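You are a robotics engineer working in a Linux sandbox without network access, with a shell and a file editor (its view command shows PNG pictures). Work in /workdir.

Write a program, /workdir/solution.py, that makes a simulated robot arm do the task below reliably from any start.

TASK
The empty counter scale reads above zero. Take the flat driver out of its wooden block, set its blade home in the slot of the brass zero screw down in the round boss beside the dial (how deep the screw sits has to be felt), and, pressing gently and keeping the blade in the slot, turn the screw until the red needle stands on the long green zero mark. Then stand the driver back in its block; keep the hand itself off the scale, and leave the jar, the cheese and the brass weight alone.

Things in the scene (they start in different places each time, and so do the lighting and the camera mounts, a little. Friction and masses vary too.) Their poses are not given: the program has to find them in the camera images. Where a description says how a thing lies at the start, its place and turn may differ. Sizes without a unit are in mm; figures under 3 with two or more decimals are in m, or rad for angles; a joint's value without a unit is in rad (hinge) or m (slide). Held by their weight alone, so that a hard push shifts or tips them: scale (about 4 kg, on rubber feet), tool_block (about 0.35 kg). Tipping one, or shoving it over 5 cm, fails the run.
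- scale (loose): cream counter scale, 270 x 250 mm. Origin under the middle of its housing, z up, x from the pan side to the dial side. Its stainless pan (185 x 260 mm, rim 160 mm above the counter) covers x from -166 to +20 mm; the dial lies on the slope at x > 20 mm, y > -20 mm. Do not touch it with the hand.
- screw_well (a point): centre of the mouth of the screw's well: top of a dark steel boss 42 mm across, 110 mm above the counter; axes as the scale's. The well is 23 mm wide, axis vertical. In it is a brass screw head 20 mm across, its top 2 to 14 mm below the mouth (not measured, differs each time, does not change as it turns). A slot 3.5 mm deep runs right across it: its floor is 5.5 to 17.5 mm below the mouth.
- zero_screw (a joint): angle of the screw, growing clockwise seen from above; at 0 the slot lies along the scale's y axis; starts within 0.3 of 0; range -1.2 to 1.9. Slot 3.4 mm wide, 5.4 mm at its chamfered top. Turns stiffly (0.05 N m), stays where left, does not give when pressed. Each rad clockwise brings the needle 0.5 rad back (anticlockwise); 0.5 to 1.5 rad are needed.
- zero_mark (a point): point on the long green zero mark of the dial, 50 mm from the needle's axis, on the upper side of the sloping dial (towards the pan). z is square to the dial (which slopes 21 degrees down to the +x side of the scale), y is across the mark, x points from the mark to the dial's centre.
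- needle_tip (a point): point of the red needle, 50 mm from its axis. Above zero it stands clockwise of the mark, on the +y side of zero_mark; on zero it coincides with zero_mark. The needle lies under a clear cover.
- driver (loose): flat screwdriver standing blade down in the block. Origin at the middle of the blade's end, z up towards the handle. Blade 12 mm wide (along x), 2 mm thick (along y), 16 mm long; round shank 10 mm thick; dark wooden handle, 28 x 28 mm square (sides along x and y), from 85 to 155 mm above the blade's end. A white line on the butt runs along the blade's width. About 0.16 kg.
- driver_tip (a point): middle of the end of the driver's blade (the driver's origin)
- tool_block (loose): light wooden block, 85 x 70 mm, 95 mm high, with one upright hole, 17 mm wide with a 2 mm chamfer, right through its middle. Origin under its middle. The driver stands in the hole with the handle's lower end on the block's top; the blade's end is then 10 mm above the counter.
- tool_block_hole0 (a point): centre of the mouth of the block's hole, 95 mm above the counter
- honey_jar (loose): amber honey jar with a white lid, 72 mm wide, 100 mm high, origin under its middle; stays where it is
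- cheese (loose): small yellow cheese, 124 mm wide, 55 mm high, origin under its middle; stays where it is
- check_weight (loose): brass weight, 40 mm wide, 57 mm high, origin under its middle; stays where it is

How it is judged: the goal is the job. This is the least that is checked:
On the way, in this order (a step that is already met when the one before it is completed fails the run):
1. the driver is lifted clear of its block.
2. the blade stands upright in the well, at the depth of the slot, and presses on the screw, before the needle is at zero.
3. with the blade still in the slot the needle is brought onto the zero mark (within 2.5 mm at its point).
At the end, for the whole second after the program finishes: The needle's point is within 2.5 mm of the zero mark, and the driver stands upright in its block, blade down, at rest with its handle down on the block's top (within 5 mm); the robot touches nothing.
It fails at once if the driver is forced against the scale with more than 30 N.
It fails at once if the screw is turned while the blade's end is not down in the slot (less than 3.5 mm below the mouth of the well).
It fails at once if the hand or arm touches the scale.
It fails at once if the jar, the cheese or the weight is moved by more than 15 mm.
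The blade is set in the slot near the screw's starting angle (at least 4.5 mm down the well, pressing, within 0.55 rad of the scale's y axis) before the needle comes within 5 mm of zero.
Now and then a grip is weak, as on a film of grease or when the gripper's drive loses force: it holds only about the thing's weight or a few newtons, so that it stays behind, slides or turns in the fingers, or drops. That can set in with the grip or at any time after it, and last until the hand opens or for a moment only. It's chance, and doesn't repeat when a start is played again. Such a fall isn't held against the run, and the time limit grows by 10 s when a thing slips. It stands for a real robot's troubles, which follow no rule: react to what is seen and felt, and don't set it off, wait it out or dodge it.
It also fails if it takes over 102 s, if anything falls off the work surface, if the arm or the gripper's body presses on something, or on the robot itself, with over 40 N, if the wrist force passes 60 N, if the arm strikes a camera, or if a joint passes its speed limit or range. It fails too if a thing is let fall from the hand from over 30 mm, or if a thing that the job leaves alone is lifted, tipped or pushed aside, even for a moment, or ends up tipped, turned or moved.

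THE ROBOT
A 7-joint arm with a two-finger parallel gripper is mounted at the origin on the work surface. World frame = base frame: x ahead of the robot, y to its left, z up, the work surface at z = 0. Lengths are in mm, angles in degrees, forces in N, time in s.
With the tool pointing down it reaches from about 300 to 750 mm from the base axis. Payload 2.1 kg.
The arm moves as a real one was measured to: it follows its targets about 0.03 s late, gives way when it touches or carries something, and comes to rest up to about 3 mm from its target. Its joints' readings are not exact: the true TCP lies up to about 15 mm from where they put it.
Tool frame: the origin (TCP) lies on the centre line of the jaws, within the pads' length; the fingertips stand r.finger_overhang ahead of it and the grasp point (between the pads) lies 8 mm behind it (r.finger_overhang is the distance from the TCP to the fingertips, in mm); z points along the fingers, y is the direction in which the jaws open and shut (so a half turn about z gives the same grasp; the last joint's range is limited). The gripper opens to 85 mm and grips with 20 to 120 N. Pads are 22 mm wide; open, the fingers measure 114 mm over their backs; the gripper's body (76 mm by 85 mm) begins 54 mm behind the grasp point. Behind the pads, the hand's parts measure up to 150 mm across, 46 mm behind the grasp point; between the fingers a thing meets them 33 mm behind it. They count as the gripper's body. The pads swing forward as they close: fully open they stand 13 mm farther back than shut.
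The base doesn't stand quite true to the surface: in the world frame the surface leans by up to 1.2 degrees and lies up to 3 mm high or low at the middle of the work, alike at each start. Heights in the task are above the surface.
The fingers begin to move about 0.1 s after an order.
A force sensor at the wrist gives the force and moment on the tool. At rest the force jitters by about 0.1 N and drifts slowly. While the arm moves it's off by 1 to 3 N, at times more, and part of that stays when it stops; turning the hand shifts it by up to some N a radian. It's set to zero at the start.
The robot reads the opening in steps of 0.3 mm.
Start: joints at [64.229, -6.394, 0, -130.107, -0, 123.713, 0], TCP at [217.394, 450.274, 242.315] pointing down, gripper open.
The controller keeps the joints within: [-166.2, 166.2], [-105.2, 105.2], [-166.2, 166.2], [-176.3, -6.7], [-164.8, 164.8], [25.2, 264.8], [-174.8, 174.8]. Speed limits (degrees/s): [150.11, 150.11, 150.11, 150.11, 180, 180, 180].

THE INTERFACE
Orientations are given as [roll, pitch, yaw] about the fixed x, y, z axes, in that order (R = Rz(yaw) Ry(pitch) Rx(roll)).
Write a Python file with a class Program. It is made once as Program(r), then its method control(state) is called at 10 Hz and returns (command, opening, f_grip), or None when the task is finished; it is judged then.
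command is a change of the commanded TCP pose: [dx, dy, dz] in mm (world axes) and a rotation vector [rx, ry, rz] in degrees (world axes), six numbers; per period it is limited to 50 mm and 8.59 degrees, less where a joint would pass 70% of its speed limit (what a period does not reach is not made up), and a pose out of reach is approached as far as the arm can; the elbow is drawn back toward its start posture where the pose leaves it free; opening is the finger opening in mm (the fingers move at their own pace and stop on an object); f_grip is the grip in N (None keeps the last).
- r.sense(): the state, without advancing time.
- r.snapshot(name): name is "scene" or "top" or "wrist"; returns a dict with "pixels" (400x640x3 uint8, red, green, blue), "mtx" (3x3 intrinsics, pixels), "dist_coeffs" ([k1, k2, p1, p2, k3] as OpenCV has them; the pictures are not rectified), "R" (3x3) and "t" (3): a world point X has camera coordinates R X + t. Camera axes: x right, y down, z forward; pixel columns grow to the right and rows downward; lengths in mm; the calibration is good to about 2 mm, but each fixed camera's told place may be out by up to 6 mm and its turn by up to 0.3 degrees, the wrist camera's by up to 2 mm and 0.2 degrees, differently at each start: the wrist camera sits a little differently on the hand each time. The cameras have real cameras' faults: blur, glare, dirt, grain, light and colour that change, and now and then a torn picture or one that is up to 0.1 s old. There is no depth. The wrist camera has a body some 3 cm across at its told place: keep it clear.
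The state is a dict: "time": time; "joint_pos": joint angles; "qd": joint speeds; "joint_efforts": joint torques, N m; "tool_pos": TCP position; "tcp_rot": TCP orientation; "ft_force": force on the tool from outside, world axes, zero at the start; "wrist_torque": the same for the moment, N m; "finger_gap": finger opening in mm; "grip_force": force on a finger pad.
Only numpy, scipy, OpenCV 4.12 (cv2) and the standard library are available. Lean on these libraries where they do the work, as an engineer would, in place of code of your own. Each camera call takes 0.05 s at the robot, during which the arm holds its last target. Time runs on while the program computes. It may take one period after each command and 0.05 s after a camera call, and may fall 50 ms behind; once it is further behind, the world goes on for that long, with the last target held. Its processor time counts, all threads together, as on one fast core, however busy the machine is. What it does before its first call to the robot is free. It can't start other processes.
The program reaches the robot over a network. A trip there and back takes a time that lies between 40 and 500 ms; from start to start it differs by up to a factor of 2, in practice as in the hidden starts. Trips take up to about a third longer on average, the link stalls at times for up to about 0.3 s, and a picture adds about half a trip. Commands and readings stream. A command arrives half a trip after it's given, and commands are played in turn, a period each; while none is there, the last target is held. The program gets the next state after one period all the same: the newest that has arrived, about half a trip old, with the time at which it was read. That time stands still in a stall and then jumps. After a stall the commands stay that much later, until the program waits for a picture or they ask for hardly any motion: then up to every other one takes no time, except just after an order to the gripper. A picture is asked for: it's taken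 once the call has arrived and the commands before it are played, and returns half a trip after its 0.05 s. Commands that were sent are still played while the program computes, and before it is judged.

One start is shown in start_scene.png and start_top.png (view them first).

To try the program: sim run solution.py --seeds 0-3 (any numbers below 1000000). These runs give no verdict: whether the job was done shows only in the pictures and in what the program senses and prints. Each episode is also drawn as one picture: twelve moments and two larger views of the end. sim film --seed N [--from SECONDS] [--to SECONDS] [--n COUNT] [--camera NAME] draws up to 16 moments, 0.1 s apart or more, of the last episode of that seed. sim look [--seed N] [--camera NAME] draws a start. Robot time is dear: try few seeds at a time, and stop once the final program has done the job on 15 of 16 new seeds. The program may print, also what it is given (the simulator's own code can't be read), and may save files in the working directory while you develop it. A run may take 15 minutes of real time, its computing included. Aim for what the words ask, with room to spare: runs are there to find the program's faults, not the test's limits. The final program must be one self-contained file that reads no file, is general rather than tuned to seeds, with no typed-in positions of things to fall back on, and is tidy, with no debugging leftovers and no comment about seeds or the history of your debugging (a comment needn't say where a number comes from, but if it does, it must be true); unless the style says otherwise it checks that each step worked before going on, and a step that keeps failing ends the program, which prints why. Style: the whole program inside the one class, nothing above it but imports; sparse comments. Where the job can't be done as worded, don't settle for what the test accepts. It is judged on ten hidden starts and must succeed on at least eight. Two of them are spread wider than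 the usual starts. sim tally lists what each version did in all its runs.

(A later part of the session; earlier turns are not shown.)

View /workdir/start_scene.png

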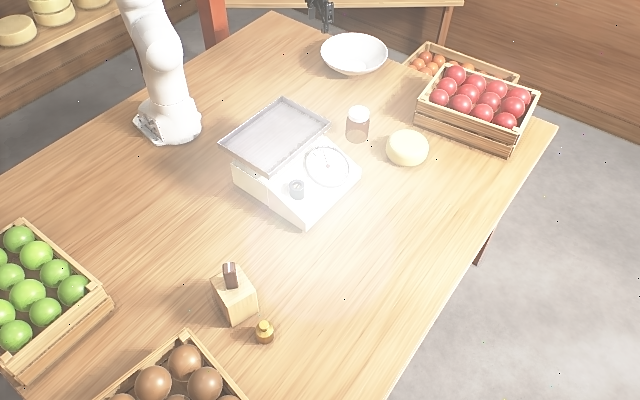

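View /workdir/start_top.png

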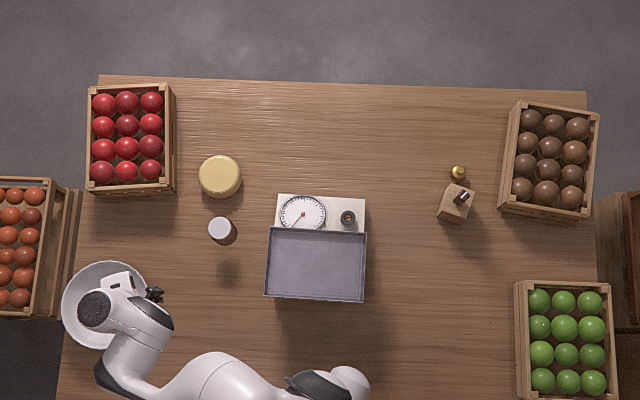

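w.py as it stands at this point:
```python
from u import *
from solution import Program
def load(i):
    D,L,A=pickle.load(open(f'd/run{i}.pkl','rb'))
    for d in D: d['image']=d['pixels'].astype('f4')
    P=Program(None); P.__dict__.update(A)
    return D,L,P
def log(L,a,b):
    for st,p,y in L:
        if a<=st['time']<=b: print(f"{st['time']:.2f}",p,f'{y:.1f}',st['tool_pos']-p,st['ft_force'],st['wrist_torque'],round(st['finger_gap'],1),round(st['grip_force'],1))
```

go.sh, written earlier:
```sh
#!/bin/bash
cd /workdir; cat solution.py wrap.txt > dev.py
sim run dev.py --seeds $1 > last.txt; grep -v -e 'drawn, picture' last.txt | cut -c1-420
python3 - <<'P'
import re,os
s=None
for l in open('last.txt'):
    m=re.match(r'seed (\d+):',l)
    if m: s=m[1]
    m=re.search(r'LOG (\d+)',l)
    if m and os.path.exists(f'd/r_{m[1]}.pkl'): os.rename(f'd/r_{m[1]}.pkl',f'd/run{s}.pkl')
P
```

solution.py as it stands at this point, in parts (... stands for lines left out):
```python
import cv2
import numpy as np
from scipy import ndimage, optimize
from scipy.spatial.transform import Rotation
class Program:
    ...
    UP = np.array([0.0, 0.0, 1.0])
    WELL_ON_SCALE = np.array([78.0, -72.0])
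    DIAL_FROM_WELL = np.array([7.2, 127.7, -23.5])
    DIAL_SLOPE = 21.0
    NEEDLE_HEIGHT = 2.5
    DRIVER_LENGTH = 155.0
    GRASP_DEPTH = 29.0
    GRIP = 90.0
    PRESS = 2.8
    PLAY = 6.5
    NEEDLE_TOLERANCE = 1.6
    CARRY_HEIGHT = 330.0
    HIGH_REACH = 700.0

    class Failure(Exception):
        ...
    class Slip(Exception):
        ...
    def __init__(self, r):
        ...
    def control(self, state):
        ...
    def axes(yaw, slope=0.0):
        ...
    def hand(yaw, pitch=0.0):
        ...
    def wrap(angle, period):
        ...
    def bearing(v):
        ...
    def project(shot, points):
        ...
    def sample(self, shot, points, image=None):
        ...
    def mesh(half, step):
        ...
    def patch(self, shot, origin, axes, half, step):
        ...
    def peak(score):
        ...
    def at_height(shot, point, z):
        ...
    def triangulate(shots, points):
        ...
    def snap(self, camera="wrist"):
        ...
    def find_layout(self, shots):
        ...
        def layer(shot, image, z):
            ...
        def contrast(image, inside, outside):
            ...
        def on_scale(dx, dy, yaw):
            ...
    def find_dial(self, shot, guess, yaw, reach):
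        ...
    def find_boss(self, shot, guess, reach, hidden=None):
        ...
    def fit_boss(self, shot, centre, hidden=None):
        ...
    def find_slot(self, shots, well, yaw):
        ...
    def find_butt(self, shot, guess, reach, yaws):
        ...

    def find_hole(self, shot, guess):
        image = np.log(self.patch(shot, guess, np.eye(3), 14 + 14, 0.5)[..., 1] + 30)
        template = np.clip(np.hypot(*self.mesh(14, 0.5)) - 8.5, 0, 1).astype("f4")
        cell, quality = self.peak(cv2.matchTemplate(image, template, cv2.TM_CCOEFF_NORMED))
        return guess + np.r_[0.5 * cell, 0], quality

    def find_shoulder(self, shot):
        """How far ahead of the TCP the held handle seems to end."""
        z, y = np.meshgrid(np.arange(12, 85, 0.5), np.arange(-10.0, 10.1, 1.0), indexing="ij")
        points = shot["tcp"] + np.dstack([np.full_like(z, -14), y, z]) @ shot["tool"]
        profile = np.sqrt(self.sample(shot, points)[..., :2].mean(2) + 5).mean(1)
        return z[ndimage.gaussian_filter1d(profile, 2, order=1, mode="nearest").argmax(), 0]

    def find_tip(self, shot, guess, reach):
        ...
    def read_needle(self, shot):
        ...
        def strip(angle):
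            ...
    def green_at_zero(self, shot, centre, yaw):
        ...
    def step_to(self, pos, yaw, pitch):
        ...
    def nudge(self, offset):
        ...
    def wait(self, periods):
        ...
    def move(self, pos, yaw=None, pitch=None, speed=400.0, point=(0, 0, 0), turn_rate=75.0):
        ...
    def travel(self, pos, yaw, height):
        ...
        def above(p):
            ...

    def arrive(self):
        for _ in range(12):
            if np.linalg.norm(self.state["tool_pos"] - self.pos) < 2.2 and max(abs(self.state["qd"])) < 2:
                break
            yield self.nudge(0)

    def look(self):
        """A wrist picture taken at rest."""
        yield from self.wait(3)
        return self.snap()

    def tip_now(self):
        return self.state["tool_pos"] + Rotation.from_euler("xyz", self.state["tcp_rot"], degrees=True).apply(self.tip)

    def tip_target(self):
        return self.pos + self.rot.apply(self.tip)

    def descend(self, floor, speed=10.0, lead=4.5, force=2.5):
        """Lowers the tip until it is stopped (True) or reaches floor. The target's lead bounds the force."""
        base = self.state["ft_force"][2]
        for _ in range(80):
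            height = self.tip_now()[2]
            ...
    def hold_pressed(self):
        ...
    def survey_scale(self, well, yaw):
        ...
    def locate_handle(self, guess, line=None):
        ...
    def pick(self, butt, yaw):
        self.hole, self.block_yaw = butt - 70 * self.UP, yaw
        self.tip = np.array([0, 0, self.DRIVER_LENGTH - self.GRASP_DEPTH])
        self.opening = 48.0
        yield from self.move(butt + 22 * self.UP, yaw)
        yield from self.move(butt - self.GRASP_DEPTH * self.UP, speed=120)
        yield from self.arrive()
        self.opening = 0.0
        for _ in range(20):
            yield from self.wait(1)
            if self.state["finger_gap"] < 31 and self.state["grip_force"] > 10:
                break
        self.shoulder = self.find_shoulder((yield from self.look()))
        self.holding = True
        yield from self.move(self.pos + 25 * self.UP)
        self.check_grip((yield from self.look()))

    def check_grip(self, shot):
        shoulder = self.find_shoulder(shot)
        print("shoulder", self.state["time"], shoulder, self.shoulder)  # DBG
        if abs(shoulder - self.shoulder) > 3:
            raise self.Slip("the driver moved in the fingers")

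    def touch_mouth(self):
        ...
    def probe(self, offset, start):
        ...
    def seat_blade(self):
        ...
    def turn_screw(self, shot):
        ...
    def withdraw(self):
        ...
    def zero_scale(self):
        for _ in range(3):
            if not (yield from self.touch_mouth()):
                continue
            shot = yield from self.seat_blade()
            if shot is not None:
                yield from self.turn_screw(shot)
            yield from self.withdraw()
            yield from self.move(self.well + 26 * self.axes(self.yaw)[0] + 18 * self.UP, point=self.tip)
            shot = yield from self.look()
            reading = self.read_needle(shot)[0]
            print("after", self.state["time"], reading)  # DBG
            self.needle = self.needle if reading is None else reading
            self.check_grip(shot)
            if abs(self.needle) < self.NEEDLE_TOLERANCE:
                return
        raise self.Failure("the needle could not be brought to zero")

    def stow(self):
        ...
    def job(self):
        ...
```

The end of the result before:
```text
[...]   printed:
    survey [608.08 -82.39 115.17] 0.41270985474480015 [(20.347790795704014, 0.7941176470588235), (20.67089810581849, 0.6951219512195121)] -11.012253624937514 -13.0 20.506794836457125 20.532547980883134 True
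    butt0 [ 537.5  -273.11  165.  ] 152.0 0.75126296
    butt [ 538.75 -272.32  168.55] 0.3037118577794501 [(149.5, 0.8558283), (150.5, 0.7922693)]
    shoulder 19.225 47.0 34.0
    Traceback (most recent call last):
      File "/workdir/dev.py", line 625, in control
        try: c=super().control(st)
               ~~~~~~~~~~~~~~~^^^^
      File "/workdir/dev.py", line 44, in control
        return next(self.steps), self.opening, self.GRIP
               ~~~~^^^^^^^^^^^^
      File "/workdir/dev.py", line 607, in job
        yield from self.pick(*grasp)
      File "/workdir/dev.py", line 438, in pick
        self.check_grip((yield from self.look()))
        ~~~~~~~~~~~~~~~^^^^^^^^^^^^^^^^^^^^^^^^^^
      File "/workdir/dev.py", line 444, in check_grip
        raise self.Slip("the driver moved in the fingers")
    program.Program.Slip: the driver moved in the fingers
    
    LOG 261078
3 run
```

```bash
cd /workdir; sed -i 's/if s._h is None: s._h/if camera=="top" and s._h is None: s._h/' wrap.txt; python3 -c "
from w import *
I=[]
for i in (1,2):
  D,L,P=load(i); I+=[cv2.resize(d['pixels'][150:350,180:500],None,fx=2,fy=2) for d in D[-2:]]
D,L,P=load(0); I+=[d['pixels'] for d in D[-8:]]
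grid(I,3)
log(L,46,52)
" | awk 'NR%2'; ls -t pics | head -4
```

View /workdir/m.png

```text
46.08 [ 539.16 -284.8   244.78] -72.8 [9.71 4.49 9.86] [ 0.66 -3.84 -1.7 ] [-0.14 -0.14 -0.04] 27.2 88.0
46.27 [ 529.91 -288.46  233.28] -72.8 [18.96  8.15 21.36] [ 0.7  -3.91 -1.6 ] [-0.13 -0.14 -0.03] 27.2 88.0
46.45 [ 529.91 -288.46  233.28] -72.8 [14.71  6.85 16.56] [ 2.22 -2.74 -1.29] [-0.08 -0.23 -0.04] 27.2 88.0
46.66 [ 529.91 -288.46  233.28] -72.8 [ 0.41  0.13 -1.98] [-0.36 -4.18 -2.76] [-0.2  -0.03 -0.03] 27.2 88.0
46.84 [ 529.91 -288.46  233.28] -72.8 [ 0.69  1.26 -1.91] [ 1.06 -3.5  -1.4 ] [-0.11 -0.17 -0.04] 27.2 88.0
47.01 [ 529.91 -288.46  233.28] -72.8 [ 0.38  1.11 -1.34] [ 0.4  -3.93 -2.14] [-0.13 -0.11 -0.04] 27.2 88.0
47.23 [ 529.91 -288.46  229.28] -72.8 [0.37 1.15 2.59] [ 0.78 -3.79 -1.93] [-0.11 -0.13 -0.04] 27.2 88.0
47.47 [ 529.91 -288.46  225.28] -72.8 [0.26 0.96 6.55] [ 0.57 -3.97 -1.77] [-0.13 -0.13 -0.03] 27.2 88.0
47.64 [ 529.91 -288.46  224.54] -72.8 [0.14 1.22 7.  ] [ 0.95 -4.15 -1.53] [-0.15 -0.16 -0.05] 27.2 88.0
47.87 [ 529.91 -288.46  220.54] -72.8 [-0.46  1.44  6.19] [ 1.24 -3.84 -1.67] [-0.14 -0.16 -0.04] 27.2 88.0
47.99 [ 529.91 -288.46  217.17] -72.8 [-0.37  1.44  7.01] [ 1.22 -3.83 -2.05] [-0.14 -0.14 -0.04] 27.2 88.0
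48.20 [ 529.91 -288.46  216.56] -72.8 [-0.34  1.41  7.01] [ 0.97 -4.14 -1.32] [-0.14 -0.15 -0.03] 27.2 88.0
48.45 [ 529.91 -288.46  214.74] -72.8 [-0.47  1.48  3.35] [ 1.12 -3.87 -2.01] [-0.15 -0.15 -0.03] 27.2 88.0
48.67 [ 529.91 -288.46  204.23] -72.8 [-0.36  1.42 11.63] [ 0.82 -4.01 -1.71] [-0.13 -0.14 -0.04] 27.2 88.0
48.85 [ 529.91 -288.46  187.77] -72.8 [-0.37  1.43 28.05] [ 0.79 -3.92 -1.59] [-0.14 -0.16 -0.03] 27.2 88.0
49.07 [ 529.91 -288.46  170.12] -72.8 [-0.63  1.57 41.32] [ 1.12 -4.67 -0.71] [-0.14 -0.15 -0.05] 27.2 88.0
49.26 [ 529.91 -288.46  156.03] -72.8 [-0.64  1.53 41.16] [ 0.37 -3.83 -1.74] [-0.14 -0.14 -0.05] 27.2 88.0
49.42 [ 529.91 -288.46  150.28] -72.8 [-0.67  1.5  32.33] [ 0.56 -4.31 -1.48] [-0.14 -0.13 -0.04] 27.2 88.0
49.64 [ 529.91 -288.46  150.28] -72.8 [-0.71  1.45 13.5 ] [ 0.76 -3.89 -1.69] [-0.15 -0.14 -0.03] 27.2 88.0
49.88 [ 529.91 -288.46  150.28] -72.8 [-0.54  1.36  0.31] [ 0.69 -4.31 -2.11] [-0.16 -0.15 -0.04] 27.2 88.0
50.08 [ 529.91 -288.46  147.28] -72.8 [-0.33  1.33  1.68] [ 0.95 -4.01 -1.66] [-0.14 -0.17 -0.04] 27.2 88.0
50.17 [ 529.91 -288.46  144.45] -72.8 [-0.33  1.33  4.51] [ 0.9  -4.   -1.59] [-0.14 -0.16 -0.03] 27.2 88.0
50.41 [ 529.91 -288.46  144.44] -72.8 [-0.33  1.34  4.51] [ 0.95 -4.05 -1.42] [-0.14 -0.16 -0.05] 27.2 88.0
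50.66 [ 529.91 -288.46  142.43] -72.8 [-0.57  1.46  3.07] [ 0.76 -3.72 -1.8 ] [-0.14 -0.15 -0.03] 27.2 88.0
50.83 [ 529.91 -288.46  139.43] -72.8 [-0.42  1.38  3.97] [ 0.73 -4.03 -1.85] [-0.13 -0.16 -0.04] 27.2 88.0
51.00 [ 529.91 -288.46  138.9 ] -72.8 [-0.36  1.34  4.51] [ 0.76 -4.03 -1.68] [-0.14 -0.14 -0.04] 27.2 88.0
51.21 [ 529.91 -288.46  137.53] -72.8 [-0.58  1.46  4.51] [ 0.91 -4.1  -1.35] [-0.14 -0.13 -0.04] 27.2 88.0
51.47 [ 529.91 -288.46  140.45] -72.8 [-0.29  1.25  0.48] [-0.07 -3.41  2.95] [-0.01  0.07 -0.02] 27.2 88.6
51.63 [ 529.91 -288.46  140.45] -72.8 [-0.3   1.25  0.42] [-0.55 -3.    5.08] [ 0.09  0.22 -0.03] 27.2 88.6
51.87 [ 529.91 -288.46  140.45] -72.8 [-0.25  1.23  0.49] [ 1.2  -3.92 -0.89] [-0.13 -0.26 -0.03] 28.6 5.8
film_34_2.png
film_34_1.png
film_34_0.png
film_31_2.png
```

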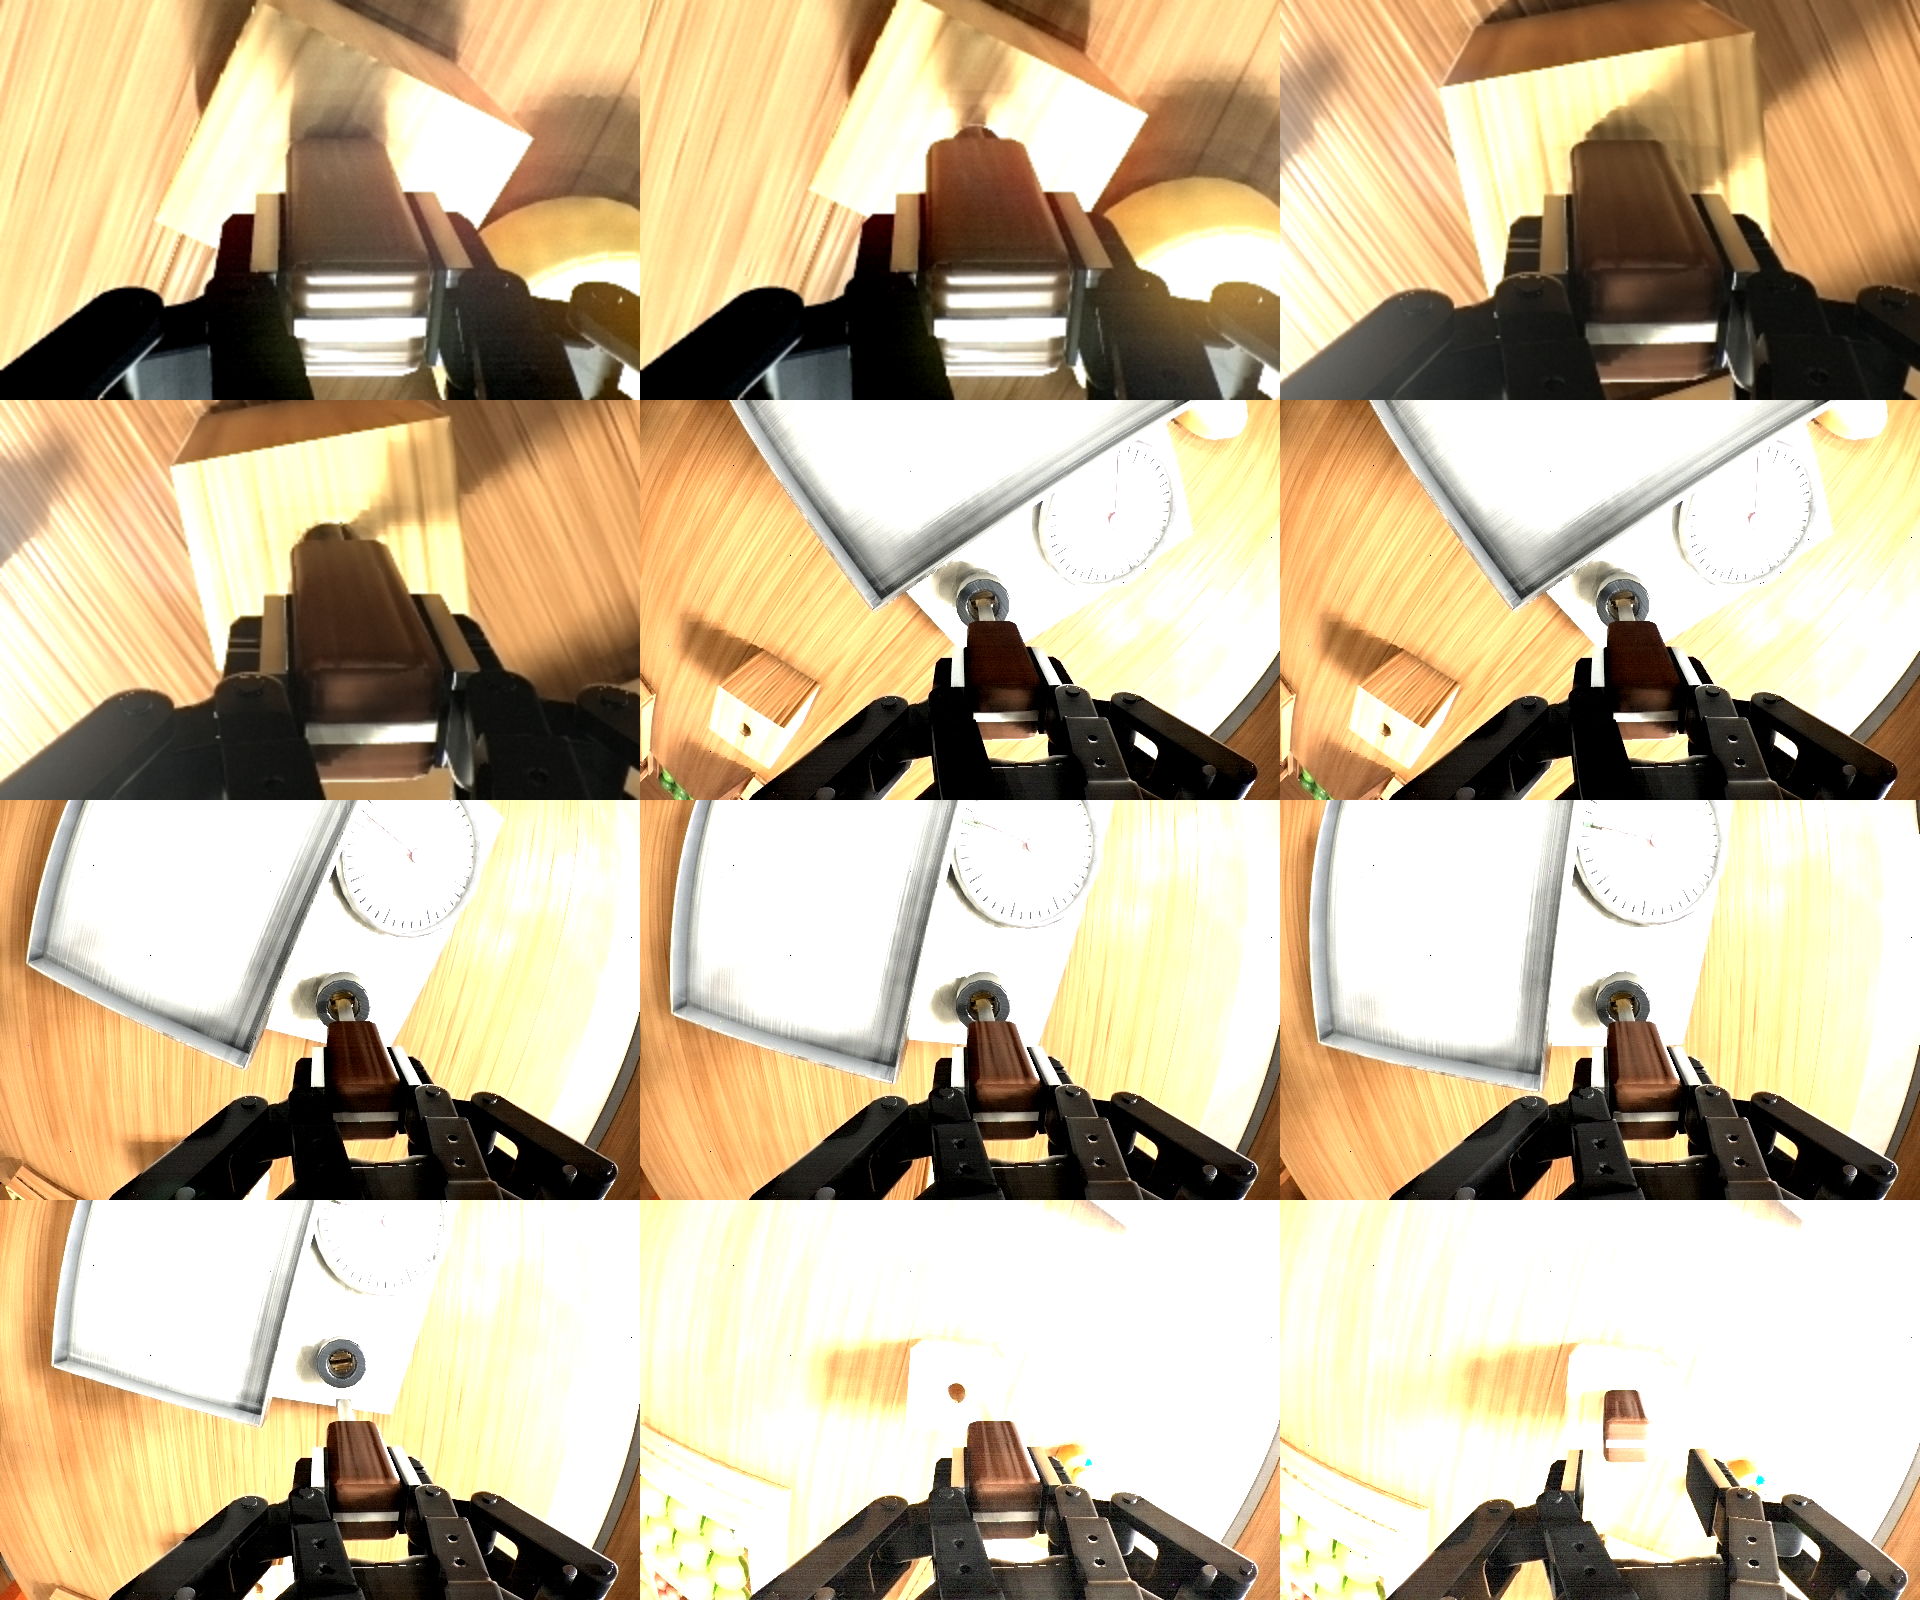

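```bash
cd /workdir; cat > ed.py <<'E'
import re
class Ed:
    def __init__(s): s.s=open('/workdir/solution.py').read()
    def rep(s,a,b):
        assert s.s.count(a)==1,(s.s.count(a),a); s.s=s.s.replace(a,b)
    def fn(s,name,new):
        m=re.search(r'    def '+name+r'\(.*?(?=\n\n    (def |@|# [A-Z])|\Z)',s.s,re.S); assert m,name
        s.s=s.s[:m.start()]+new.strip('\n')+s.s[m.end():]
    def save(s): open('/workdir/solution.py','w').write(s.s.rstrip('\n')+'\n')
E
python3 - <<'E'
from ed import *
e=Ed()
e.fn('find_shoulder','''
    def find_shoulder(self, shot, slack):
        """How far ahead of the TCP the held handle seems to end. An edge near the last one is preferred."""
        z, y = np.meshgrid(np.arange(12, 85, 0.5), np.arange(-11.0, 11.1, 1.0), indexing="ij")
        points = shot["tcp"] + np.dstack([np.full_like(z, -14), y, z]) @ shot["tool"]
        profile = np.sqrt(self.sample(shot, points)[..., :2].mean(2) + 5).mean(1)
        slope, z = ndimage.gaussian_filter1d(profile, 2, order=1, mode="nearest"), z[:, 0]
        near = slope * (abs(z - self.shoulder) <= slack) * (slope == ndimage.maximum_filter1d(slope, 5))
        return z[near.argmax() if near.max() > 0.25 * slope.max() else slope.argmax()]
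''')
e.fn('look','''
    def look(self):
        """A wrist picture taken at rest."""
        yield from self.wait(3)
        shot = self.snap()
        if np.linalg.norm(shot["tcp"] - self.pos) > 9:
            # The arm could not follow, so its target is not where it was sent.
            print("RESYNC", shot["tcp"] - self.pos)  # DBG
            self.pos, self.rot = shot["tcp"], Rotation.from_matrix(shot["tool"].T)
        return shot
''')
e.rep('''        self.shoulder = self.find_shoulder((yield from self.look()))
        self.holding = True
        yield from self.move(self.pos + 25 * self.UP)
        self.check_grip((yield from self.look()))
''','''        self.holding, self.shoulder = True, self.SHOULDER
        yield from self.wait(2)
        yield from self.move(self.pos + 125 * self.UP, speed=160)
        self.shoulder = self.check_grip((yield from self.look()), 6)
''')
e.fn('check_grip','''
    def check_grip(self, shot, slack=2.5):
        shoulder = self.find_shoulder(shot, slack)
        print("shoulder", self.state["time"], shoulder, self.shoulder, self.state["grip_force"])  # DBG
        if abs(shoulder - self.shoulder) > slack:
            raise self.Slip("the driver moved in the fingers")
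        return shoulder
''')
e.rep('''yield from self.move(self.well + 26 * self.axes(self.yaw)[0] + 18 * self.UP, point=self.tip)
            shot''','''yield from self.move(self.well + 30 * self.axes(self.scale_yaw)[0] + 25 * self.UP, point=self.tip)
            shot''')
e.fn('stow','''
    def measure_slipped_tip(self, shot):
        """Splits the shift of the handle's end and of the tip into a slide and a tilt; returns the tilt."""
        shoulder = self.find_shoulder(shot, 1.5)
        seen, quality = self.find_tip(shot, self.tip, 26)
        eye = self.mount[1]
        if quality < 0.6:
            self.tip = self.tip + (shoulder - self.shoulder) * self.UP
            self.shoulder = shoulder
            return 0.0
        before = np.array([[-14, 0, self.shoulder], self.tip])
        after = np.array([[-14, 0, shoulder], seen]) - eye
        grasp = np.array([0, 0, -8.0])

        def moved(p):
            return grasp + Rotation.from_euler("y", p[1], degrees=True).apply(before + p[0] * self.UP - grasp)

        fit = optimize.least_squares(lambda p: np.cross(moved(p) - eye, after)[:, 1], [0.0, 0.0]).x
        print("slipped", shoulder, seen, quality, fit)  # DBG
        self.tip, self.shoulder = moved(fit)[1], shoulder
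        return fit[1]

    def stow(self):
        """Stands the driver in its block and lets go; returns where its butt is then seen."""
        yaw = self.block_yaw
        ex, ey, _ = self.axes(yaw)
        hover = self.hole + 22 * ey + 45 * self.UP
        yield from self.travel(hover - self.hand(yaw).apply(self.tip), yaw, self.CARRY_HEIGHT)
        shot = yield from self.look()
        hole, quality = self.find_hole(shot, self.hole)
        print("hole", self.state["time"], hole - self.hole, quality, self.find_tip(shot, self.tip, 26), self.tip, self.find_shoulder(shot, 2.5))  # DBG
        if quality > 0.6:
            self.hole = hole
        pitch = 0.0
        if abs(self.find_shoulder(shot, 2.5) - self.shoulder) > 2.5:
            pitch = self.measure_slipped_tip(shot)
        for offset in (0, 4 * ex, -4 * ex, 4 * ey, -4 * ey, 8 * ex, -8 * ex):
            yield from self.move(self.hole + offset + 7 * self.UP, pitch=pitch, point=self.tip)
            yield from self.arrive()
            if not (yield from self.descend(self.hole[2] - 8, 20, 7, 4)):
                break
            yield from self.move(np.r_[self.tip_target()[:2], self.hole[2] + 7], point=self.tip)
        else:
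            raise self.Failure("the blade does not enter the block's hole")
        yield from self.move(self.hole - 76 * self.UP, point=self.tip, speed=90)
        yield from self.arrive()
        yield from self.descend(self.hole[2] - 105, 15)
        print("stowed", self.state["time"], self.tip_now() - self.hole, self.state["ft_force"])  # DBG
        yield self.nudge((self.tip_now()[2] - 0.5 - self.tip_target()[2]) * self.UP)
        self.holding = False
        yield from self.open_fingers(48.0)
        yield from self.move(np.r_[self.pos[:2], self.hole[2] + 108])

    def open_fingers(self, opening):
        self.opening = opening
        for _ in range(20):
            yield from self.wait(1)
            if self.state["finger_gap"] > opening - 6:
                break

    def driver_in_block(self):
        yield from self.open_fingers(60.0)
        yield from self.travel(self.hole + 108 * self.UP, self.block_yaw, max(self.pos[2], 215))
        return (yield from self.locate_handle(self.hole + 70 * self.UP, self.block_yaw + 90))
''')
e.rep('''Stands the driver in its block and lets go; returns where its butt is then seen.''','Stands the driver in its block and lets go.')
e.fn('job','''
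    def find_things(self):
        """Surveys the scale and returns a grasp on the driver."""
        self.snap()
        surveyed = False
        for _ in range(2):
            well, yaw, handles = self.find_layout([self.snap("top"), self.snap("scene")])
            for _ in range(2):
                surveyed = surveyed or (yield from self.survey_scale(well, yaw))
            for guess in handles if surveyed else []:
                grasp = yield from self.locate_handle(guess)
                if grasp:
                    return grasp
        raise self.Failure("the driver was not found" if surveyed else "the screw and the dial could not be made out")

    def job(self):
        grasp = yield from self.find_things()
        for _ in range(4):
            try:
                try:
                    if abs(self.needle) >= self.NEEDLE_TOLERANCE:
                        yield from self.pick(*grasp)
                        yield from self.zero_scale()
                except self.Slip as why:
                    if not self.holding:
                        raise
                    print(f"Slip at {self.state['time']:.0f} s: {why}; taking a fresh grip at the block.")
                yield from self.stow()
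            except self.Slip as why:
                print(f"Slip at {self.state['time']:.0f} s: {why}.")
            grasp = yield from self.driver_in_block()
            if not grasp:
                raise self.Failure("the driver is not in its block")
            if abs(self.needle) < self.NEEDLE_TOLERANCE:
                return
        raise self.Failure("the driver keeps slipping")
''')
e.rep("    GRIP = 90.0\n","    SHOULDER = 34.0\n    GRIP = 90.0\n")
e.save()
E
./go.sh 1-8
```

```text
seed 1: ran (56.08 s, 0.92 s of it while the program computed)
  peaks (forces smoothed over 0.04 s; joint_speed as a share of its limit): {'wrist_N': 8.31, 'joint_speed': 0.41}
  printed:
    survey [543.55 -13.23 112.52] 0.42164106826781816 [(20.812069671045535, 0.9714285714285714), (20.787245676267734, 0.8)] 13.525827909778272 -7.0 24.66714341170589 24.18996291571078 True
    butt0 [ 541.32 -306.49  165.  ] 24.0 0.6543013
    butt [ 540.31 -305.92  170.96] 0.17210091628824878 [(22.75, 0.7435249), (21.75, 0.40074623)]
    shoulder 18.8833 34.0 34.0 88.29915761947632
    shoulder 22.5 34.0 34.0 88.22638034820557
    tip [  1.95  -0.43 126.  ] 0.911948 [-1.26 -3.97  0.  ] 20.579700723356183 0.9130434782608695
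    mouth 25.3583 [-1.03 -0.02  4.28] 20.23876028165668 0.96 [17.39 -0.33  0.  ]
    shoulder 25.3583 34.0 34.0 88.89474391937256
    top 28.125 4.434704384544517 [ 0.46  0.43 -0.  ]
    slot 31.5167 0 3.8976690995180263 [ 0.21 -0.01 -8.33] [-2.69  0.15  6.4 ]
    needle 24.391959061698405 24.66714341170589
    turn 34.9 32.0 8.66714341170589 12.873655544399861 [-3.01 -1.83  1.29] [-1.02  0.4   2.76] [-5.31  0.64  7.96] [0.14 1.15 0.04]
    turn 36.6583 19.7 3.0 3.4308531654225947 [-2.84 -0.04  1.06] [-0.37 -0.45  2.79] [-4.93 -0.43  6.94] [-0.47  0.88  0.02]
    turn 37.9333 6.9 0.0 0.0642117474099207 [-2.81  0.46  1.01] [-0.69 -1.64  2.8 ] [-4.01 -0.98  6.42] [-0.85  0.64  0.04]
    after 40.1167 -0.09418902124470974
    shoulder 40.1167 34.0 34.0 88.09821009635925
    hole 43.425 [ 2.49 -1.51  0.  ] 0.97481346 (array([  2.05,   0.07, 126.  ]), 0.93164825) [  1.95  -0.43 126.  ] 34.0
    stowed 49.1083 [ -0.26   1.37 -85.19] [-3.41  1.85  2.67]
    butt [ 538.68 -306.76  170.57] 0.20566366333303165 [(21.750000000000014, 0.7442684), (21.750000000000014, 0.42987862)]
    Done: the needle is on zero and the driver is back in its block.
    LOG 2231533
seed 2: ran (67.24 s, 0.74 s of it while the program computed)
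  peaks (forces smoothed over 0.04 s; joint_speed as a share of its limit): {'wrist_N': 7.1, 'joint_speed': 0.5}
  printed:
    survey [608.08 -82.39 115.17] 0.41270985474480015 [(20.347790795704014, 0.7941176470588235), (20.67089810581849, 0.6951219512195121)] -11.012253624937514 -13.0 20.506794836457125 20.532547980883134 True
    butt0 [ 537.5  -273.11  165.  ] 152.0 0.75126296
    butt [ 538.76 -272.34  168.65] 0.31022367735710904 [(149.5, 0.85453933), (150.5, 0.7941008)]
    shoulder 19.45 34.0 34.0 88.46433520317078
    shoulder 23.15 34.0 34.0 88.24090361595154
    tip [  1.44   1.4  126.  ] 0.91180104 [ 0.49 -2.25  0.  ] 20.425706216452113 0.9565217391304348
    mouth 25.7833 [-0.68  0.44  0.64] 20.58246779327224 0.8979591836734694 [17.43 -0.38  0.  ]
    shoulder 25.7833 34.0 34.0 88.9308750629425
    top 28.7 9.40596854936419 [ 0.55  0.13 -0.  ]
    slot 31.5083 0 3.832343781316723 [  0.35  -0.01 -13.24] [-2.09 -0.41  6.17]
    needle 20.11780404918362 20.506794836457125
    turn 34.5917 32.0 4.506794836457125 11.33792546423292 [-1.03  0.48  0.42] [-0.08 -0.06  2.87] [-1.53 -0.45  4.92] [-0.17  0.14  0.05]
    after 37.1417 9.554319445461248
    shoulder 37.1417 34.0 34.0 88.61703157424927
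    shoulder 38.1333 34.0 34.0 88.55450391769409
    tip [  1.33   1.36 126.  ] 0.9071341 [ 0.51 -0.47  0.  ] 20.45511966464589 0.9117647058823529
    mouth 40.8917 [-0.37  0.37 -0.11] 20.468367349632924 0.9183673469387755 [16.55  0.37  0.  ]
    shoulder 40.8917 34.0 34.0 88.96878004074097
    top 43.6083 9.25090156212859 [ 0.51 -1.41 -0.  ]
    slot 46.625 0 3.8824610884786495 [  0.24   0.09 -13.13] [-1.92 -0.23  5.69]
    needle 9.157614864707083 9.554319445461248
    turn 49.05 13.1 3.0 11.096098614327428 [-1.2   0.45  0.48] [-0.49  1.06  2.87] [-1.33  0.76  4.63] [0.3  0.07 0.03]
    after 51.5583 9.489623222129989
    shoulder 51.5583 34.0 34.0 88.48271369934082
    shoulder 52.5417 34.0 34.0 88.45427513122559
    tip [  1.38   1.41 126.  ] 0.9033094 [ 0.41 -0.38  0.  ] 20.42360368619986 0.9420289855072463
    mouth 55.1833 [-0.42  0.38  0.02] 20.46423197405835 0.9591836734693877 [16.95 -0.09  0.  ]
    shoulder 55.1833 34.0 34.0 89.07885432243347
    top 57.9583 9.209668834502907 [ 0.69 -0.36 -0.  ]
    slot 60.8083 0 3.9373875650103685 [  0.37   0.16 -13.15] [-2.29 -0.25  6.01]
    needle 9.135928837068484 9.489623222129989
    turn 63.225 13.0 3.0 10.857774867162535 [-1.2   0.49  0.49] [-0.36  0.42  2.88] [-1.02  0.24  4.45] [ 0.08 -0.01  0.02]
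    after 65.7833 9.537964370024875
    shoulder 65.7833 34.0 34.0 88.41923832893372
    Stopped: the needle could not be brought to zero
    LOG 2170648
seed 3: ran (50.03 s, 0.83 s of it while the program computed)
  peaks (forces smoothed over 0.04 s; joint_speed as a share of its limit): {'wrist_N': 7.61, 'joint_speed': 0.39}
  printed:
    survey [565.5  -38.64 109.9 ] 0.49065970381349305 [(21.85108270027298, 0.7647058823529411), (21.123621617493537, 0.6976744186046512)] 2.9309063032430913 -3.0 26.15079121137856 26.286069815916637 True
    butt0 [ 593.78 -399.12  165.  ] 8.0 0.82180816
    butt [ 593.01 -398.12  171.92] 1.2437951987498013 [(7.25, 0.7992425), (6.75, 0.73970914)]
    shoulder 16.5917 32.5 34.0 88.26182842254639
    shoulder 20.2417 32.5 32.5 88.15052032470703
    tip [  2.41  -1.76 126.  ] 0.93942094 [-0.05 -0.87  0.  ] 20.831517904862352 1.0
    mouth 22.7083 [-1.31 -0.08  6.87] 20.250647169161564 1.0 [18.22 -0.08  0.  ]
    shoulder 22.7083 32.5 32.5 89.03326749801636
    top 25.45 10.382111772531147 [ 0.64  0.34 -0.  ]
    slot 28.25 0 3.912508449611977 [  0.36  -0.01 -14.3 ] [-1.26 -0.75  5.65]
    needle 25.69460334864892 26.15079121137856
    turn 31.3083 32.0 10.15079121137856 13.993844270219524 [-2.51 -2.2   1.  ] [0.16 0.48 2.82] [-2.18 -0.62  6.71] [0.15 0.78 0.04]
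    turn 32.9 22.0 3.0 3.168721807873182 [-1.59 -0.71  0.62] [-0.15 -0.48  2.82] [-1.48 -2.32  5.99] [-0.46  0.4   0.05]
    turn 33.9167 6.3 0.0 0.13968727030294711 [-1.37 -0.42  0.53] [-1.01 -1.48  2.87] [-1.29 -3.15  4.53] [-0.87  0.3   0.06]
    after 36.1333 0.21339845723261552
    shoulder 36.1333 32.5 32.5 88.04974436759949
    hole 39.4917 [ 3.97 -0.82  0.  ] 0.920973 (array([  2.16,  -1.12, 126.  ]), 0.85032237) [  2.41  -1.76 126.  ] 32.5
    stowed 44.05 [ -0.26   1.41 -85.38] [-1.3  -0.27  1.7 ]
    butt [ 592.81 -397.1   171.7 ] 1.2050900073752995 [(6.5, 0.8145318), (6.0, 0.790614)]
    Done: the needle is on zero and the driver is back in its block.
    LOG 2207291
seed 4: ran (51.83 s, 0.84 s of it while the program computed)
  peaks (forces smoothed over 0.04 s; joint_speed as a share of its limit): {'wrist_N': 6.78, 'joint_speed': 0.3}
  printed:
    survey [642.63 -46.3  113.69] 0.36477296938863707 [(20.65456153814105, 0.8840579710144928), (20.846468378416553, 0.7093023255813954)] -11.150553456413306 -1.0 28.31339360658387 28.289262045984668 True
    butt0 [ 520.39 -366.61  165.  ] 168.0 0.76171017
    butt [ 521.06 -366.46  166.62] 0.5188108558126611 [(165.5, 0.78418857), (165.0, 0.79746485)]
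    shoulder 16.7417 34.0 34.0 88.3218240737915
    shoulder 20.6167 34.5 34.0 88.1870949268341
    tip [  0.15  -1.55 126.  ] 0.9201331 [-1.21 -0.53  0.  ] 20.599087348540408 0.9710144927536232
    mouth 23.7833 [-0.52  0.37  1.61] 20.524143955503757 0.9795918367346939 [17.19 -0.48 -0.  ]
    shoulder 23.7833 34.0 34.0 89.00220036506653
    top 26.65 12.502583613817606 [ 0.75  0.13 -0.  ]
    slot 29.3833 0 3.9043892904014825 [  0.3    0.01 -16.41] [-0.92  1.19  5.49]
    needle 27.866944248219223 28.31339360658387
    turn 31.6417 32.0 12.313393606583869 15.313265352793957 [-1.51  0.79  0.63] [0.12 1.04 2.79] [-0.82  2.24  6.12] [0.37 0.57 0.03]
    turn 33.3083 24.6 3.0 4.173454742206049 [-0.62  1.74  0.36] [-0.16  0.15  2.84] [0.49 1.18 4.89] [-0.1   0.15  0.03]
    turn 34.4917 8.3 0.0 -0.3969253481433336 [-0.07  2.05  0.18] [-0.83 -0.43  2.84] [0.82 0.37 4.85] [-0.39  0.13  0.02]
    after 36.7833 -0.7039783792410754
    shoulder 36.7833 34.0 34.0 88.10070991516113
    hole 40.1917 [ 4.2  -0.94  0.  ] 0.8983383 (array([  0.37,  -0.85, 126.  ]), 0.7924486) [  0.15  -1.55 126.  ] 34.0
    stowed 45.1833 [ -0.11   1.59 -85.31] [1.45 1.71 1.6 ]
    butt [ 521.86 -366.3   166.51] 0.31743960517553393 [(-15.249999999999986, 0.79373544), (-15.749999999999986, 0.80609256)]
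    Done: the needle is on zero and the driver is back in its block.
    LOG 2241013
seed 5: ran (47.98 s, 0.78 s of it while the program computed)
  peaks (forces smoothed over 0.04 s; joint_speed as a share of its limit): {'wrist_N': 6.78, 'joint_speed': 0.43}
  printed:
    survey [560.43 -10.67 112.23] 0.2076254506148338 [(20.691487011363375, 0.9571428571428572), (20.595791058730264, 0.8607594936708861)] -5.429885904302083 -14.0 18.59347247934876 18.457844743185046 True
    butt0 [436.56 290.41 165.  ] 168.0 0.9118052
    butt [436.01 289.41 170.51] 0.08429902703926062 [(169.5, 0.8850335), (171.0, 0.860294)]
    shoulder 14.2167 32.5 34.0 88.37726354598999
    shoulder 18.2167 32.5 32.5 88.19689750671387
    tip [  3.02   1.2  126.  ] 0.91031116 [-1.2   1.92  0.  ] 20.554779122885392 0.8840579710144928
    mouth 20.6083 [-0.59  0.13  2.24] 20.405885370519314 0.9183673469387755 [16.8   0.78 -0.  ]
    shoulder 20.6083 32.0 32.5 88.67541432380676
    top 23.5 11.926529325199311 [ 0.57 -1.06 -0.  ]
    slot 26.05 0 3.7274357426299645 [  0.1   -0.07 -15.65] [ 0.44 -0.83  4.02]
    needle 17.94089930625228 18.59347247934876
    turn 29.1333 31.2 3.0 6.18731662471251 [-0.46  0.74  0.2 ] [0.4  1.58 2.73] [ 1.35 -0.36  4.62] [ 0.3  -0.2  -0.01]
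    turn 30.3083 12.4 0.0 0.2827760433298054 [ 0.62  1.38 -0.19] [-0.56  0.32  2.71] [-0.29 -2.19  5.59] [-0.35  0.4  -0.03]
    after 32.5 -0.02342974503903575
    shoulder 32.5 32.5 32.5 88.34023833274841
    hole 37.4833 [ 4.53 -0.4   0.  ] 0.92474806 (array([  3.05,   0.78, 126.  ]), 0.8739695) [  3.02   1.2  126.  ] 32.5
    stowed 41.875 [ -0.57   0.21 -84.99] [-3.55 -1.71 12.12]
    butt [437.41 286.82 170.35] 0.055719826834887166 [(170.75, 0.88173676), (171.25, 0.86398613)]
    Done: the needle is on zero and the driver is back in its block.
    LOG 2231030
seed 6: ran (59.68 s, 1.01 s of it while the program computed)
  peaks (forces smoothed over 0.04 s; joint_speed as a share of its limit): {'wrist_N': 7.06, 'joint_speed': 0.35}
  printed:
    survey [578.8    0.84 113.93] 0.4636793999866582 [(21.21730660934701, 0.6376811594202898), (21.150652920692835, 1.0)] -2.8199480727261346 -2.0 24.229004255950706 23.122782806877126 True
    butt0 [498.91 327.72 165.  ] 8.0 0.7662487
    butt [499.53 325.54 174.91] 0.2005558594757435 [(8.0, 0.8518737), (8.5, 0.77303183)]
    Slip at 13 s: the driver left the fingers.
    butt [499.31 325.63 174.83] 0.12595889862525733 [(188.25, 0.8526126), (188.75, 0.75342333)]
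    shoulder 22.05 33.5 34.0 88.3897054195404
    shoulder 26.2167 34.5 33.5 88.14384341239929
    tip [  1.73   1.57 126.  ] 0.90265363 [ 0.08 -0.13  0.  ] 20.817580378082297 0.9264705882352942
    mouth 29.4167 [-1.04 -0.08  3.21] 20.624035697115534 0.9387755102040817 [17.67  1.02  0.  ]
    shoulder 29.4167 34.0 33.5 88.87290358543396
    top 32.4167 11.512388872404244 [ 0.42 -0.96 -0.  ]
    slot 35.4167 0 3.8939483336338157 [  0.43  -0.03 -15.41] [-0.52 -1.11  6.05]
    needle 21.725140752980497 24.229004255950706
    turn 37.8833 32.0 8.229004255950706 10.01737247253935 [-1.64 -0.51  0.62] [0.31 1.05 2.85] [ 0.16 -1.71  4.97] [ 0.2  -0.01  0.13]
    turn 39.2083 14.0 3.0 3.83045166563977 [-1.05  0.1   0.41] [-0.12 -0.06  2.85] [-1.09 -3.25  5.42] [-0.43  0.31  0.14]
    turn 40.2917 7.7 0.0 -0.43022337105316566 [-0.51  0.45  0.2 ] [-0.59 -0.44  2.84] [-1.29 -3.59  5.6 ] [-0.56  0.43  0.15]
    after 42.5333 -0.1462226789087705
    shoulder 42.5333 33.5 33.5 88.35281252861023
    hole 47.7417 [4.51 1.3  0.  ] 0.89077085 (array([  1.65,   0.81, 126.  ]), 0.81946516) [  1.73   1.57 126.  ] 33.5
    stowed 53.375 [  0.77  -0.17 -84.95] [-1.52 -0.12  2.79]
    butt [501.16 324.86 174.7 ] 0.06258195825755337 [(188.50000000000003, 0.8586172), (189.00000000000003, 0.7882529)]
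    Done: the needle is on zero and the driver is back in its block.
    LOG 2198186
seed 7: ran (84.97 s, 1.07 s of it while the program computed)
  peaks (forces smoothed over 0.04 s; joint_speed as a share of its limit): {'wrist_N': 8.14, 'joint_speed': 0.34}
  printed:
    survey [513.36  28.71 113.7 ] 0.5608300326463332 [(20.27844242922145, 0.9420289855072463), (20.640632998427822, 0.8333333333333334)] -7.017276858517761 -2.0 27.45310167436714 27.563877545807692 True
    butt0 [ 540.04 -386.57  165.  ] 168.0 0.7825824
    butt [ 540.81 -385.88  169.04] 1.0296043453772774 [(168.5, 0.7698091), (168.5, 0.7557105)]
    shoulder 17.2083 33.0 34.0 88.29680800437927
    shoulder 21.2333 33.5 33.0 88.16802978515625
    tip [  0.9   -1.13 126.  ] 0.92890954 [-1.38 -2.07  0.  ] 20.553798436742117 0.9420289855072463
    mouth 24.375 [-0.32  0.46  0.79] 20.500844892045382 1.0 [16.81  0.42 -0.  ]
    shoulder 24.375 33.0 33.0 89.05516862869263
    top 27.6833 12.182479032881446 [ 0.58 -0.91 -0.  ]
    slot 30.6333 0 3.717350709300277 [  0.11  -0.01 -15.9 ] [-1.47 -1.    4.94]
    needle 26.87801257914146 27.45310167436714
    turn 33.825 32.0 11.45310167436714 15.075278280729233 [-1.86  0.94  0.75] [-0.34  1.39  2.71] [-3.13 -0.69  7.69] [0.23 0.93 0.03]
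    turn 35.7417 24.2 3.0 5.6400341732183525 [-1.35  1.86  0.6 ] [-0.58  0.97  2.72] [-3.22 -1.32  7.01] [0.04 0.74 0.03]
    turn 37.0583 11.3 0.0 0.13890957910006468 [-1.07  2.14  0.51] [-1.1   0.58  2.79] [-2.5  -1.64  5.05] [-0.12  0.39  0.03]
    after 39.375 -1.6760404434586273
    shoulder 39.375 32.5 33.0 88.08805346488953
    shoulder 40.6833 33.0 33.0 88.10558080673218
    tip [  0.77  -1.26 126.  ] 0.83355397 [0.24 0.94 0.  ] 20.309842525167653 0.9420289855072463
    mouth 43.6917 [ 0.03  0.3  -0.44] 20.374335615230745 0.8979591836734694 [16.22 -0.67  0.  ]
    shoulder 43.6917 32.5 33.0 89.19850945472717
    top 46.7833 11.73229896276166 [ 0.84 -0.55 -0.  ]
    slot 49.7167 0 3.748505066447791 [ -0.34  -0.34 -15.48] [-2.6  -0.6   5.69]
    needle 0.4996481132778714 -1.6760404434586273
    turn 50.9333 -3.4 0.0 -0.4201929327531757 [-1.57  0.6   0.62] [-0.09  0.83  2.89] [-1.59 -0.71  4.14] [ 0.17  0.12 -0.03]
    after 53.2667 -2.284251749994814
    shoulder 53.2667 33.0 33.0 88.22124123573303
    shoulder 54.35 33.0 33.0 88.21324467658997
    tip [  0.82  -1.04 126.  ] 0.9009312 [ 0.05 -0.45  0.  ] 20.30706486365876 0.9264705882352942
    mouth 57.2583 [ 0.07 -0.11  0.02] 20.060670941166308 0.96 [15.67 -0.5   0.  ]
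    shoulder 57.2583 33.0 33.0 89.2451012134552
    top 60.1417 11.744567768165027 [ 0.85 -0.56 -0.  ]
    slot 63.0083 0 3.6896684103457886 [ -0.48  -0.27 -15.44] [-2.43 -0.51  4.5 ]
    needle -0.6788978038668968 -2.284251749994814
    turn 64.375 -4.6 0.0 -1.0808585464391947 [-1.95  0.9   0.78] [-0.37  1.32  2.82] [-1.64 -0.33  4.13] [ 0.39  0.26 -0.04]
    turn 65.35 -2.2 0.0 -1.242934770201652 [-2.02  0.78  0.81] [-0.    1.63  2.79] [-1.61 -0.07  4.76] [ 0.54  0.3  -0.05]
    turn 66.3167 -2.5 0.0 -2.3181296137929883 [-2.1   0.65  0.83] [0.08 1.72 2.78] [-1.81  0.22  4.77] [ 0.61  0.33 -0.05]
    turn 67.2667 -4.6 0.0 -0.42527132837859777 [-2.17  0.49  0.85] [0.16 1.77 2.77] [-1.77  0.38  5.22] [ 0.65  0.3  -0.08]
    after 69.6167 0.37144111024179616
    shoulder 69.6167 33.0 33.0 88.23453068733215
    hole 73.2333 [ 3.65 -1.04  0.  ] 0.87645537 (array([  0.97,  -0.88, 126.  ]), 0.88286203) [  0.82  -1.04 126.  ] 33.0
    stowed 78.6333 [ -0.21   1.62 -85.23] [-1.65 -0.72  2.25]
    butt [ 540.77 -385.5   168.79] 0.9806247069602602 [(-11.500000000000014, 0.7935783), (-11.500000000000014, 0.7344744)]
    Done: the needle is on zero and the driver is back in its block.
    LOG 2182061
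seed 8: ran (55.2 s, 1.07 s of it while the program computed)
  peaks (forces smoothed over 0.04 s; joint_speed as a share of its limit): {'wrist_N': 6.58, 'joint_speed': 0.37}
  printed:
    survey [604.3  -34.28 114.28] 0.2373390307551473 [(20.841600214928153, 0.8059701492537313), (20.728573444868303, 0.7804878048780488)] 8.876005513153302 11.0 32.37562781282549 32.40158589243302 True
    butt0 [414.87 266.57 165.  ] 144.0 0.8099826
    butt [414.02 264.91 171.67] 0.16156640899882932 [(146.25, 0.83912885), (147.75, 0.71410453)]
    shoulder 16.9083 32.5 34.0 88.44995856285095
    shoulder 20.325 32.5 32.5 88.46584439277649
    tip [  4.21   0.34 126.  ] 0.94236994 [-0.75 -1.55  0.  ] 20.570096161332348 0.9852941176470589
    mouth 23.9833 [-0.39 -0.27  2.94] 20.348719083327225 1.0 [17.53  1.02  0.  ]
    shoulder 23.9833 32.5 32.5 89.31576132774353
    top 26.5583 5.806431649367681 [ 0.28 -0.95 -0.  ]
    slot 29.8667 0 3.9829522964250685 [ 0.12  0.01 -9.79] [-2.3   1.32  6.02]
    needle 31.90063520237195 32.37562781282549
    turn 33.1 32.0 16.375627812825492 20.16258398567921 [-2.69 -1.41  1.11] [-0.01  0.57  2.85] [-2.45  2.15  5.98] [0.06 0.7  0.04]
    turn 35.1583 32.0 4.162583985679209 5.03674709958687 [-2.48  0.28  0.92] [-0.26 -0.14  2.89] [0.04 2.74 4.15] [-0.08  0.01  0.04]
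    turn 36.3333 10.1 0.0 -0.34727556227090106 [-2.12  0.94  0.75] [-0.46 -1.16  2.86] [-0.68  1.61  5.31] [-0.66  0.35  0.05]
    after 38.5417 -0.15763669592804203
    shoulder 38.5417 32.5 32.5 88.5472047328949
    hole 43.1333 [3.81 0.84 0.  ] 0.96796966 (array([  4.08,  -0.09, 126.  ]), 0.8891773) [  4.21   0.34 126.  ] 32.5
    stowed 48.5 [ -0.24   0.57 -85.21] [-0.73 -0.16  1.61]
    butt [414.68 262.78 171.24] 0.1289166055784635 [(145.99999999999997, 0.86294734), (146.99999999999997, 0.75369513)]
    Done: the needle is on zero and the driver is back in its block.
    LOG 2234875
8 run
```

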